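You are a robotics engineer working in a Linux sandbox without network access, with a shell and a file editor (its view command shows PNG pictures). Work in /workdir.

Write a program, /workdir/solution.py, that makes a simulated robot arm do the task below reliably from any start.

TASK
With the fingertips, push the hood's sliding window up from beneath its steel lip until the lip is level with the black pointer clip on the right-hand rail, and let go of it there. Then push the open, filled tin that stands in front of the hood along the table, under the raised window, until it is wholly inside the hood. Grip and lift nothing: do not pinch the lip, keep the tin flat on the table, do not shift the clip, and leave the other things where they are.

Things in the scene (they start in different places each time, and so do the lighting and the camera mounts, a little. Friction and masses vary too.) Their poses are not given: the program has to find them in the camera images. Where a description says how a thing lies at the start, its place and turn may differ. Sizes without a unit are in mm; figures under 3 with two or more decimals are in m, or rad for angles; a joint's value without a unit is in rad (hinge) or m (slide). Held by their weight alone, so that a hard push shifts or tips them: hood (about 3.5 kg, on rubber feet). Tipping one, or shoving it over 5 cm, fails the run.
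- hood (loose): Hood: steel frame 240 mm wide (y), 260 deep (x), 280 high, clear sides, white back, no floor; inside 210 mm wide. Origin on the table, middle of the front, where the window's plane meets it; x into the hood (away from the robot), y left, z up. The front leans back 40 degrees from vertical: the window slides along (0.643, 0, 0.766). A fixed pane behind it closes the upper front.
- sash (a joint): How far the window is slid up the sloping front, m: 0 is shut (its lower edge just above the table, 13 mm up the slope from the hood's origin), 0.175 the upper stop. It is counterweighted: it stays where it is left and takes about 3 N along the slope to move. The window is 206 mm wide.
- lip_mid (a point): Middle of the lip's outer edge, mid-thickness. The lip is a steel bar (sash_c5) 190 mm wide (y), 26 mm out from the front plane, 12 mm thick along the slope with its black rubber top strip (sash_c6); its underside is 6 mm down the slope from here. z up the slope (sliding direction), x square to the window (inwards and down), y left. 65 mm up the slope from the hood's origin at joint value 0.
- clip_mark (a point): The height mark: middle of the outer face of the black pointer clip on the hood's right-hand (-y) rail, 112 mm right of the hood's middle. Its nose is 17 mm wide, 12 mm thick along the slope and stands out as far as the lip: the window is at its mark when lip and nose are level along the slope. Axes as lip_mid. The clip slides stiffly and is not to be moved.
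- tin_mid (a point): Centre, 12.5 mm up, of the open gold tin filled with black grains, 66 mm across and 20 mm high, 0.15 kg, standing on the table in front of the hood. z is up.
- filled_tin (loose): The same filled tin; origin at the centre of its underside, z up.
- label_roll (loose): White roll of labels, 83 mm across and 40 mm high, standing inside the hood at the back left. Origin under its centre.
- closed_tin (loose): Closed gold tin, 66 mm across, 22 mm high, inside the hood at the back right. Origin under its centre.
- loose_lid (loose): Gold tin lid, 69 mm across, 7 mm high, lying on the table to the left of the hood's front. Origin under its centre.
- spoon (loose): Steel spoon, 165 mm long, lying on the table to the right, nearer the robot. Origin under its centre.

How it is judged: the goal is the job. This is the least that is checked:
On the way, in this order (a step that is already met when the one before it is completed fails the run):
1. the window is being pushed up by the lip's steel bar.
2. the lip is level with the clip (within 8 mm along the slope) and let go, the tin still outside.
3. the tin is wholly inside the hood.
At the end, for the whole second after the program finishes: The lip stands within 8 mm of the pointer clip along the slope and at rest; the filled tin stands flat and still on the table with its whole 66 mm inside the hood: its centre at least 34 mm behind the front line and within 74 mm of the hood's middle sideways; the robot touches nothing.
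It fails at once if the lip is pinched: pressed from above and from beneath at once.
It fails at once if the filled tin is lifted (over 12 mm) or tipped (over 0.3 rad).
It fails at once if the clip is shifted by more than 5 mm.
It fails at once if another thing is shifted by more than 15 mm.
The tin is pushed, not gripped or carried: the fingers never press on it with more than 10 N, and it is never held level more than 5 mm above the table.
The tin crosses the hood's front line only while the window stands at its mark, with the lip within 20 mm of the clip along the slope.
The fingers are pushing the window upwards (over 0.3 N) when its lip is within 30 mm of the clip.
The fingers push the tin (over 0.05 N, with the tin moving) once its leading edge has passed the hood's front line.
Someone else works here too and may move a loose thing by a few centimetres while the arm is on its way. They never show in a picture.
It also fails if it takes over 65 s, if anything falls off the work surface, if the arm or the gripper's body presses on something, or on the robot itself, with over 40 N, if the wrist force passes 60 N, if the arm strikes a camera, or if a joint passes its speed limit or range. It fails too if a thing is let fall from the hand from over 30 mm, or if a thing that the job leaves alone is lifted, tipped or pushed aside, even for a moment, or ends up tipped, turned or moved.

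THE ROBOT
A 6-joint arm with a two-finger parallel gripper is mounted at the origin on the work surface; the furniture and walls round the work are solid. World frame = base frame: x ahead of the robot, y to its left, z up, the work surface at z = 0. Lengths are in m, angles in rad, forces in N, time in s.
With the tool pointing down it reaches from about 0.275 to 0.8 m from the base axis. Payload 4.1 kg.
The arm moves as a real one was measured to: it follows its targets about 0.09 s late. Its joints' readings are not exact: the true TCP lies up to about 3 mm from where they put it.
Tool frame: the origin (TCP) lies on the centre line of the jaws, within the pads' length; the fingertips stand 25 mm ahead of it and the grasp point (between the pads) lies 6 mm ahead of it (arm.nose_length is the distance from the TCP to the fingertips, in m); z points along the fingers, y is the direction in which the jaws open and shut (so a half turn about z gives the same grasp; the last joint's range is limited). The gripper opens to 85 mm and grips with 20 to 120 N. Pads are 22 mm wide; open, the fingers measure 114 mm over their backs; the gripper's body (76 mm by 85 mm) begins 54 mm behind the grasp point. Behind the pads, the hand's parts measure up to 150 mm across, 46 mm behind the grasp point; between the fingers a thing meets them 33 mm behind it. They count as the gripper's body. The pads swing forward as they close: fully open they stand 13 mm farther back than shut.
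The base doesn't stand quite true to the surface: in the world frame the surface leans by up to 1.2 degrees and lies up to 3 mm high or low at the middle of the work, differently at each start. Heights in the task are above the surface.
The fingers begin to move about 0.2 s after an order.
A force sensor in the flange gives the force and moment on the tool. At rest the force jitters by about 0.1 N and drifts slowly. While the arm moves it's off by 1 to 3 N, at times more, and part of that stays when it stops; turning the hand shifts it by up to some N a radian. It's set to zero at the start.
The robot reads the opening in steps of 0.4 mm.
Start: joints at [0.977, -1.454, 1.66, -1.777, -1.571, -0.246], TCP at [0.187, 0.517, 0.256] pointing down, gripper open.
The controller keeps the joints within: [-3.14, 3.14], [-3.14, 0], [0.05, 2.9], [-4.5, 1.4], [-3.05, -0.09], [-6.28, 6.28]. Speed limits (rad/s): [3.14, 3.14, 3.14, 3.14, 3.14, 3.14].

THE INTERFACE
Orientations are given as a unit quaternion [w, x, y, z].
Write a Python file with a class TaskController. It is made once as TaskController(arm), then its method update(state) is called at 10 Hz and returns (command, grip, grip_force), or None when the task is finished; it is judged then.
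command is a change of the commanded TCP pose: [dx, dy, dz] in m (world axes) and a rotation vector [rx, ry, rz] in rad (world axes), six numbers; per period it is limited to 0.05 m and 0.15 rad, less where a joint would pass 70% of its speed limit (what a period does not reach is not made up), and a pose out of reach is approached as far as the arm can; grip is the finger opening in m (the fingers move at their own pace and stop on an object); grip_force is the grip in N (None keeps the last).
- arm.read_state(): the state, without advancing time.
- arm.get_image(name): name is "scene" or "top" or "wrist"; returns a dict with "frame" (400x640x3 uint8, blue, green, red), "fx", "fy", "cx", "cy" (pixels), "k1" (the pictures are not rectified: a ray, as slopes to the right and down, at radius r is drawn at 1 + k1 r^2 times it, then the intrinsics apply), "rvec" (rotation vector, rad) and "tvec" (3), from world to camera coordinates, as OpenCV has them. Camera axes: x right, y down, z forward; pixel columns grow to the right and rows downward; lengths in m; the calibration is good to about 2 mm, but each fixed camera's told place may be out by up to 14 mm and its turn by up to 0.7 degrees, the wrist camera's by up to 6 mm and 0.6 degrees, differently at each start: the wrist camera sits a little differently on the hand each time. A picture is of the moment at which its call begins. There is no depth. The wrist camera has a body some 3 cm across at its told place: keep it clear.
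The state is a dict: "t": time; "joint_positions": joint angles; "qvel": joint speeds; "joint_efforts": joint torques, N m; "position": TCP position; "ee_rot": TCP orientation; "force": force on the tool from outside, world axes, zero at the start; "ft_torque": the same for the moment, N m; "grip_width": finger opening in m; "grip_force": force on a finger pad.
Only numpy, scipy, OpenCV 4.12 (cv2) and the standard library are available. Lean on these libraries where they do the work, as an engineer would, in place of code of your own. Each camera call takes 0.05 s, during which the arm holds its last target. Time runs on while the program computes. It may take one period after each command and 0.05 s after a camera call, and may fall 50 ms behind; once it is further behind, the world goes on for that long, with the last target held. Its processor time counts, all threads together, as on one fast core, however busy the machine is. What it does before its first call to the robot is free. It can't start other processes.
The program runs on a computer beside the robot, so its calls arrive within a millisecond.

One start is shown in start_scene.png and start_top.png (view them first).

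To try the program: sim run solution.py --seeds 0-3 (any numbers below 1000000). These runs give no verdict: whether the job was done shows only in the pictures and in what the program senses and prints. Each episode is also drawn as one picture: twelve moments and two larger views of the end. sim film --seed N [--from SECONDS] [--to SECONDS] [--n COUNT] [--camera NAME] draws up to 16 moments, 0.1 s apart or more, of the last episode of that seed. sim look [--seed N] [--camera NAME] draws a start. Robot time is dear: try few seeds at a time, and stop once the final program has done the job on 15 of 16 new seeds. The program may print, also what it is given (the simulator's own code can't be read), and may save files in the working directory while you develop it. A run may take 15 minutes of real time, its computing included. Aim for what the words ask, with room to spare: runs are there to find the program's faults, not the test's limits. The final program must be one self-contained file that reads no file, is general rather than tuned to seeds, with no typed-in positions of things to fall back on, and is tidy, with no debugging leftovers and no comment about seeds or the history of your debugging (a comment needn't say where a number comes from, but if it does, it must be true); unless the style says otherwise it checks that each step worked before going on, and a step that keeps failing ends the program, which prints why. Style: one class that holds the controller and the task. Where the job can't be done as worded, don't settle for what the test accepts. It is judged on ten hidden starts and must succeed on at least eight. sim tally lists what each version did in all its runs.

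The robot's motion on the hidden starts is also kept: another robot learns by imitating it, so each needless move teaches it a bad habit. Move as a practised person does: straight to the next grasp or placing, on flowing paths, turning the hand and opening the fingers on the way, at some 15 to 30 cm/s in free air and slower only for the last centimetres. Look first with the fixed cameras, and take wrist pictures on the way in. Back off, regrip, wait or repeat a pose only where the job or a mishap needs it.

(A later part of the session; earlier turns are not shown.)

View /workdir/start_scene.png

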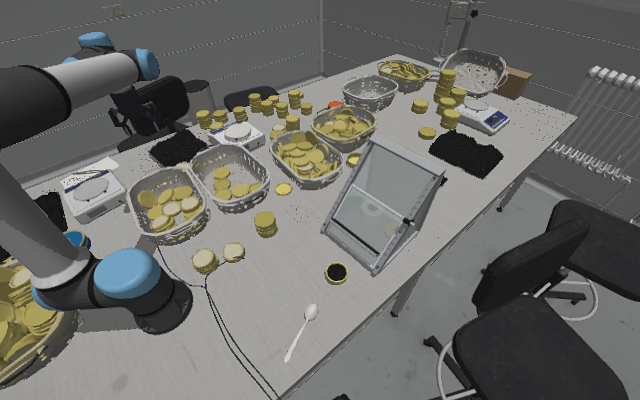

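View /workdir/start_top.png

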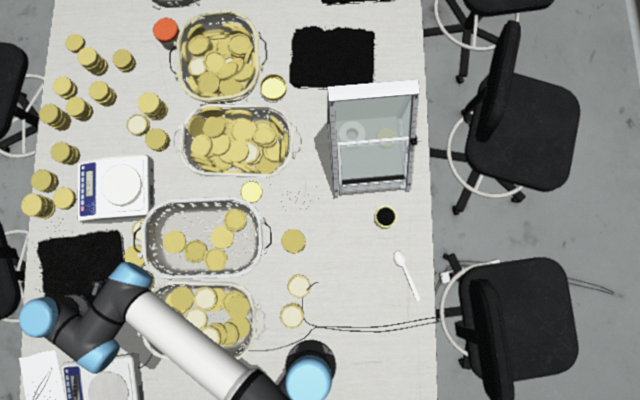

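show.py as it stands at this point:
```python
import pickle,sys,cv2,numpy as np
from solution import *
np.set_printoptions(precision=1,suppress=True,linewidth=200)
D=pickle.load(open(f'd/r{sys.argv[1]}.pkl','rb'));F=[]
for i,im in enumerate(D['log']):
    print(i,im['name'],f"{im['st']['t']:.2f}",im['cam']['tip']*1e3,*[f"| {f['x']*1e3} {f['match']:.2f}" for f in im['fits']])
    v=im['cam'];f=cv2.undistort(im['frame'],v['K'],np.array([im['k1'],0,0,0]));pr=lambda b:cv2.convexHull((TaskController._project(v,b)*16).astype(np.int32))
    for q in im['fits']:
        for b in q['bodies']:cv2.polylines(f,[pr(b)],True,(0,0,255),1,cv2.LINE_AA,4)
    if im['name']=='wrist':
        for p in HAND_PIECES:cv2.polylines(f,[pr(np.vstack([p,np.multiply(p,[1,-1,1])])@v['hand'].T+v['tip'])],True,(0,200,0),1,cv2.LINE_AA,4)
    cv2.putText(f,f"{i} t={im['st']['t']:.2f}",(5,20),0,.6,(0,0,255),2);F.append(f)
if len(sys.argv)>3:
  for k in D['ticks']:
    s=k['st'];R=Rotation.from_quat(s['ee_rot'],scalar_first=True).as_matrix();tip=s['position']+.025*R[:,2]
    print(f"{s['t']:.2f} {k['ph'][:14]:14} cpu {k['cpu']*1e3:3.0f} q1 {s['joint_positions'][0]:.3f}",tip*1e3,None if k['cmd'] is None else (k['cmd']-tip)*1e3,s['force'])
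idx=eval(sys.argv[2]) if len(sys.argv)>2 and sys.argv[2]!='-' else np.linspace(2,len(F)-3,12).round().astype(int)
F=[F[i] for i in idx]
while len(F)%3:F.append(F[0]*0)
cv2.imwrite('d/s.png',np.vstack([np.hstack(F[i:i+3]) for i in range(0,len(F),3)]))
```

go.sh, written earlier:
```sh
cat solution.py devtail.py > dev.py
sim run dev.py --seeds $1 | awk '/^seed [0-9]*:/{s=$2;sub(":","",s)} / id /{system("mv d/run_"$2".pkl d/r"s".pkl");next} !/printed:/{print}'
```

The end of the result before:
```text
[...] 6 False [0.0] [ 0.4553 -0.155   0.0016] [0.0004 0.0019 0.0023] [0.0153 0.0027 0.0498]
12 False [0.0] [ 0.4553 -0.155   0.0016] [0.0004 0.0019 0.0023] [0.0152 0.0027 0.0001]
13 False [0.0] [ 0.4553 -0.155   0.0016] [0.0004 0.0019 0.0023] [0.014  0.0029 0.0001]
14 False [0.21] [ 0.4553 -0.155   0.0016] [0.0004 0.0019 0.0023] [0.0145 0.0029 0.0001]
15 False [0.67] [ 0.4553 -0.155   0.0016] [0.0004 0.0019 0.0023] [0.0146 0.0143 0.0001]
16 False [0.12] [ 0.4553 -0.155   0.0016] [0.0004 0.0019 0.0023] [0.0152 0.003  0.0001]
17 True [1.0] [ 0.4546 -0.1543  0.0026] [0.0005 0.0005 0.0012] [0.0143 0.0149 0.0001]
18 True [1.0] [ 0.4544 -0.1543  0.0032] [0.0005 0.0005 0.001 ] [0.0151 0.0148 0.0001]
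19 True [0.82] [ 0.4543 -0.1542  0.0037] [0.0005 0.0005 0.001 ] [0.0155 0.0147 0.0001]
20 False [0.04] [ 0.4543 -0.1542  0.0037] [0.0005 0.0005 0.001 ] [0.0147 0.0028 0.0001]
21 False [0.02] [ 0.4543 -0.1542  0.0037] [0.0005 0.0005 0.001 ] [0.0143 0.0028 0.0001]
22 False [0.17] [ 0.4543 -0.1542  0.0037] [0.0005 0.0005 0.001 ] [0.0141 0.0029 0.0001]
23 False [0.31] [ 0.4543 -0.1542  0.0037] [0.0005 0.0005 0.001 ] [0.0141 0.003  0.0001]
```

```bash
cd /workdir; bash go.sh 6; python3 show.py 6 "range(12,len(F)-2)" t | awk '!/_reach_under/ && !/_raise_w/'
```

View /workdir/d/s.png

```text
seed 6: ran (11.5 s)
  peaks (forces smoothed over 0.04 s; joint_speed as a share of its limit): {'wrist_N': 4.69, 'joint_speed': 0.33}
    Done: lip +0.2 mm from the clip, tin 44 mm inside and -33 mm to the left.
seed 6 drawn, picture: /workdir/pics/film_47_6.png
1 run
0 top 0.00 [187.5 517.  231.3]
1 wrist 0.05 [187.4 517.1 231.3] | [ 0.2 -2.1  3.6] 0.66
2 wrist 2.10 [439.4 104.7 193.9] | [ 454.5 -154.1    2.4] 0.92 | [ 569.9 -143.3   79.9  -32.5   -4.7] 0.98 | [ 111.2 -111.4   -0.8] 0.45
3 wrist 2.35 [462.9  57.  175.9] | [ 454.5 -155.9    1. ] 0.64 | [ 569.3 -141.8   81.5  -34.1   -4.8] 0.98 | [ 110.6 -111.    -1.3] 0.40
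4 wrist 2.60 [487.3  12.1 152. ] | [ 455.1 -154.6    2. ] 0.75 | [ 569.2 -141.5   82.3  -34.8   -5. ] 0.98 | [ 110.3 -110.9   -1.5] 0.40
5 wrist 2.85 [513.6 -28.8 120.8] | [ 569.5 -141.9   83.   -35.2   -5. ] 0.96 | [ 110.1 -110.9   -1.7] 0.40
6 wrist 3.10 [536.9 -59.   88.3] | [ 569.9 -142.1   83.3  -35.8   -4.9] 0.92 | [ 110.  -111.1   -2.1] 0.39
7 wrist 4.05 [574.4 -82.3  70.3] | [ 577.5 -142.7   91.9  -34.8   -5.4] 0.88 | [  99.3 -111.3   -1.9] 0.62
8 wrist 4.40 [600.6 -83.2 101.4] | [ 604.  -143.8  122.5  -34.9   -6.2] 0.88 | [  59.  -111.2   -0.7] 0.43
9 wrist 4.75 [627.1 -84.  133.1] | [ 630.9 -144.9  153.5  -34.8   -6.2] 0.88 | [  18.3 -112.2   -0.4] 0.80
10 wrist 5.00 [637.4 -84.3 145.5] | [ 641.4 -145.4  165.4  -35.3   -6.7] 0.80 | [   2.  -112.     0.1] 0.53
11 scene 5.05 [638.1 -84.3 146.3]
12 wrist 6.40 [456.2 -96.7 115.3] | [ 454.9 -153.4    4.3] 0.93
13 wrist 6.65 [ 428.5 -105.9   95. ] | [ 454.4 -153.2    4.6] 0.96
14 wrist 6.90 [ 407.9 -119.6   69.9] | [ 454.  -153.4    4.1] 0.94
15 wrist 7.15 [ 399.7 -138.4   41.3] | [ 453.6 -153.4    3.9] 0.96
16 wrist 7.80 [ 416.4 -154.9   20.4] | [ 454.1 -153.9    3.6] 0.81
17 wrist 8.05 [ 434.6 -155.6   20.2] | [ 472.1 -155.2    3.4] 0.82
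18 wrist 8.30 [ 454.5 -156.4   20.1] | [ 491.7 -157.1    3. ] 0.85
19 wrist 8.55 [ 474.5 -157.7   19.8] | [ 511.3 -159.6    2.9] 0.85
20 wrist 8.80 [ 494.5 -159.6   19.6] | [ 530.6 -162.8    2.8] 0.88
21 wrist 9.05 [ 514.4 -162.1   19.4] | [ 549.8 -166.8    2.7] 0.91
22 wrist 9.30 [ 533.9 -165.4   19.2] | [ 568.8 -172.1    2.3] 0.95
23 wrist 10.05 [ 505.8 -168.    45.1] | [ 578.1 -175.6    1.4] 0.97
24 top 10.10 [ 504.9 -168.    47.4]
25 scene 10.15 [ 504.6 -168.    48.7]
5.00 _reach_behind_ cpu 155 q1 -0.216 [637.4 -84.3 145.5] [1.4 0.  1.8] [ 1.7 -5.7 -0.3]
5.20 _reach_behind_ cpu   7 q1 -0.217 [637.5 -84.3 147.6] [-2.7  0.2  1.8] [ 2.5 -4.8  2.1]
5.30 _reach_behind_ cpu   6 q1 -0.217 [632.8 -84.1 150. ] [-6.4  0.2  2.7] [ 3.1 -4.6  2. ]
5.40 _reach_behind_ cpu   7 q1 -0.215 [623.7 -83.9 153.2] [-10.4   0.3   2.6] [ 3.8 -5.3  2.5]
5.50 _reach_behind_ cpu   3 q1 -0.210 [609.8 -83.7 156. ] [-14.4   0.2   1.5] [ 3.7 -5.2  3.7]
5.60 _reach_behind_ cpu   6 q1 -0.204 [592.4 -83.5 157.3] [-15.2  -0.1  -0.1] [ 2.6 -5.3  3.5]
5.70 _reach_behind_ cpu   4 q1 -0.197 [574.4 -83.7 156.6] [-15.2  -0.4  -1.6] [ 2.  -4.8  3.6]
5.80 _reach_behind_ cpu   7 q1 -0.189 [556.4 -84.3 154.3] [-15.   -0.7  -2.8] [ 1.5 -5.8  3.5]
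5.90 _reach_behind_ cpu   4 q1 -0.180 [538.6 -85.2 150.5] [-14.7  -1.   -3.8] [ 2.1 -5.6  3.2]
6.00 _reach_behind_ cpu   4 q1 -0.170 [521.1 -86.5 145.6] [-14.4  -1.3  -4.6] [ 1.6 -5.9  3.2]
6.10 _reach_behind_ cpu   3 q1 -0.160 [504.1 -88.2 139.5] [-14.   -1.8  -5.5] [ 0.4 -6.8  4.3]
6.20 _reach_behind_ cpu   6 q1 -0.151 [487.5 -90.4 132.5] [-13.6  -2.2  -6.3] [ 0.4 -6.2  4.4]
6.30 _reach_behind_ cpu   5 q1 -0.144 [471.5 -93.2 124.4] [-13.1  -2.8  -7.1] [ 0.7 -6.8  3.9]
6.40 _reach_behind_ cpu  79 q1 -0.140 [456.2 -96.7 115.3] [-12.4  -3.4  -8.1] [-0.4 -6.7  3.8]
6.55 _reach_behind_ cpu   4 q1 -0.141 [ 440.6 -101.3  104.7] [-10.3  -3.4  -7.5] [ 0.3 -7.6  4.8]
6.65 _reach_behind_ cpu  78 q1 -0.146 [ 428.5 -105.9   95. ] [-10.2  -4.7  -9.4] [-1.2 -7.4  3.5]
6.80 _reach_behind_ cpu   4 q1 -0.158 [ 416.1 -112.5   82.3] [-7.7 -5.4 -9.9] [-0.  -6.9  5.3]
6.90 _reach_behind_ cpu  73 q1 -0.173 [ 407.9 -119.6   69.9] [ -6.   -7.2 -11.9] [-1.5 -8.2  4.1]
7.05 _reach_behind_ cpu   3 q1 -0.195 [ 401.5 -129.5   54.2] [ -2.5  -7.7 -11.5] [-2.2 -6.3  5.3]
7.15 _reach_behind_ cpu  73 q1 -0.214 [ 399.7 -138.4   41.3] [ 0.1 -7.3 -9.8] [-2.1 -7.8  3.8]
7.30 _reach_behind_ cpu   3 q1 -0.233 [ 400.1 -147.    29.7] [ 1.  -4.5 -5.7] [-2.4 -6.8  5. ]
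7.40 _push_tin      cpu   0 q1 -0.244 [ 401.4 -151.7   23.8] [ 1.1 -2.9 -3.4] [-1.9 -7.3  4. ]
7.50 _push_tin      cpu   1 q1 -0.250 [ 403.3 -154.2   20.7] [ 3.1 -0.5 -0.3] [-2.7 -8.   3.1]
7.60 _push_tin      cpu   0 q1 -0.251 [ 407.1 -154.7   20.3] [ 3.4 -0.1  0. ] [-2.7 -7.8  3.4]
7.70 _push_tin      cpu   0 q1 -0.250 [ 411.1 -154.8   20.4] [ 3.4 -0.1  0. ] [-2.4 -7.2  4. ]
7.80 _push_tin      cpu  72 q1 -0.250 [ 416.4 -154.9   20.4] [ 6.5 -0.2  0. ] [-3.7 -7.4  3.9]
7.95 _push_tin      cpu   1 q1 -0.249 [ 425.5 -155.2   20.4] [ 7.4 -0.3 -0.1] [-3.1 -7.8  3.6]
8.05 _push_tin      cpu  63 q1 -0.249 [ 434.6 -155.6   20.2] [ 8.3 -0.3  0.1] [-2.8 -7.8  3.1]
8.20 _push_tin      cpu   2 q1 -0.249 [ 445.3 -155.9   20.1] [ 7.6 -0.4  0.1] [-3.2 -7.7  3.6]
8.30 _push_tin      cpu  68 q1 -0.249 [ 454.5 -156.4   20.1] [ 8.4 -0.3  0.1] [-2.8 -7.8  2.6]
8.45 _push_tin      cpu   3 q1 -0.249 [ 465.3 -156.9   20. ] [ 7.6 -0.7 -0.1] [-3.2 -7.2  3.5]
8.55 _push_tin      cpu  64 q1 -0.249 [ 474.5 -157.7   19.8] [ 8.3 -0.5 -0. ] [-2.6 -7.6  3.8]
8.70 _push_tin      cpu   2 q1 -0.249 [ 485.2 -158.5   19.7] [ 7.6 -1.  -0.1] [-2.8 -7.4  4.2]
8.80 _push_tin      cpu  66 q1 -0.249 [ 494.5 -159.6   19.6] [ 8.3 -0.7 -0. ] [-2.3 -7.6  3.1]
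8.95 _push_tin      cpu   0 q1 -0.250 [ 505.2 -160.7   19.5] [ 7.6 -1.3 -0. ] [-3.3 -6.6  3.5]
9.05 _push_tin      cpu  65 q1 -0.250 [ 514.4 -162.1   19.4] [ 8.3 -0.9  0. ] [-2.2 -7.9  3.5]
9.20 _push_tin      cpu   0 q1 -0.250 [ 525.1 -163.6   19.2] [ 7.6 -1.7  0.1] [-2.8 -7.8  3.7]
9.30 _push_tin      cpu  63 q1 -0.250 [ 533.9 -165.4   19.2] [ 7.3 -1.2  0.1] [-1.6 -7.8  3.5]
9.45 _withdraw      cpu   3 q1 -0.250 [ 541.8 -167.4   19.2] [ 2.5 -2.1 -0.2] [-2.1 -7.3  3.2]
9.55 _withdraw      cpu   0 q1 -0.251 [ 542.6 -169.1   19.1] [-2.9 -0.2  0.1] [-1.1 -7.5  3.7]
9.65 _withdraw      cpu   0 q1 -0.251 [ 537.7 -169.2   19.6] [-6.8  0.2  1.1] [-0.3 -7.4  3.2]
9.75 _withdraw      cpu   0 q1 -0.251 [ 528.4 -168.9   22. ] [-9.6  0.4  4.4] [-0.8 -8.2  2.9]
9.85 _withdraw      cpu   3 q1 -0.251 [ 517.4 -168.5   28.4] [-7.9  0.3  8. ] [-1.7 -7.4  2.5]
9.95 _withdraw      cpu   3 q1 -0.251 [ 509.5 -168.1   37.5] [-3.9  0.1  7.2] [-1.8 -7.9  2.7]
10.05                cpu  61 q1 -0.251 [ 505.8 -168.    45.1] [-1.5  0.   4. ] [-1.4 -7.3  3.9]
```

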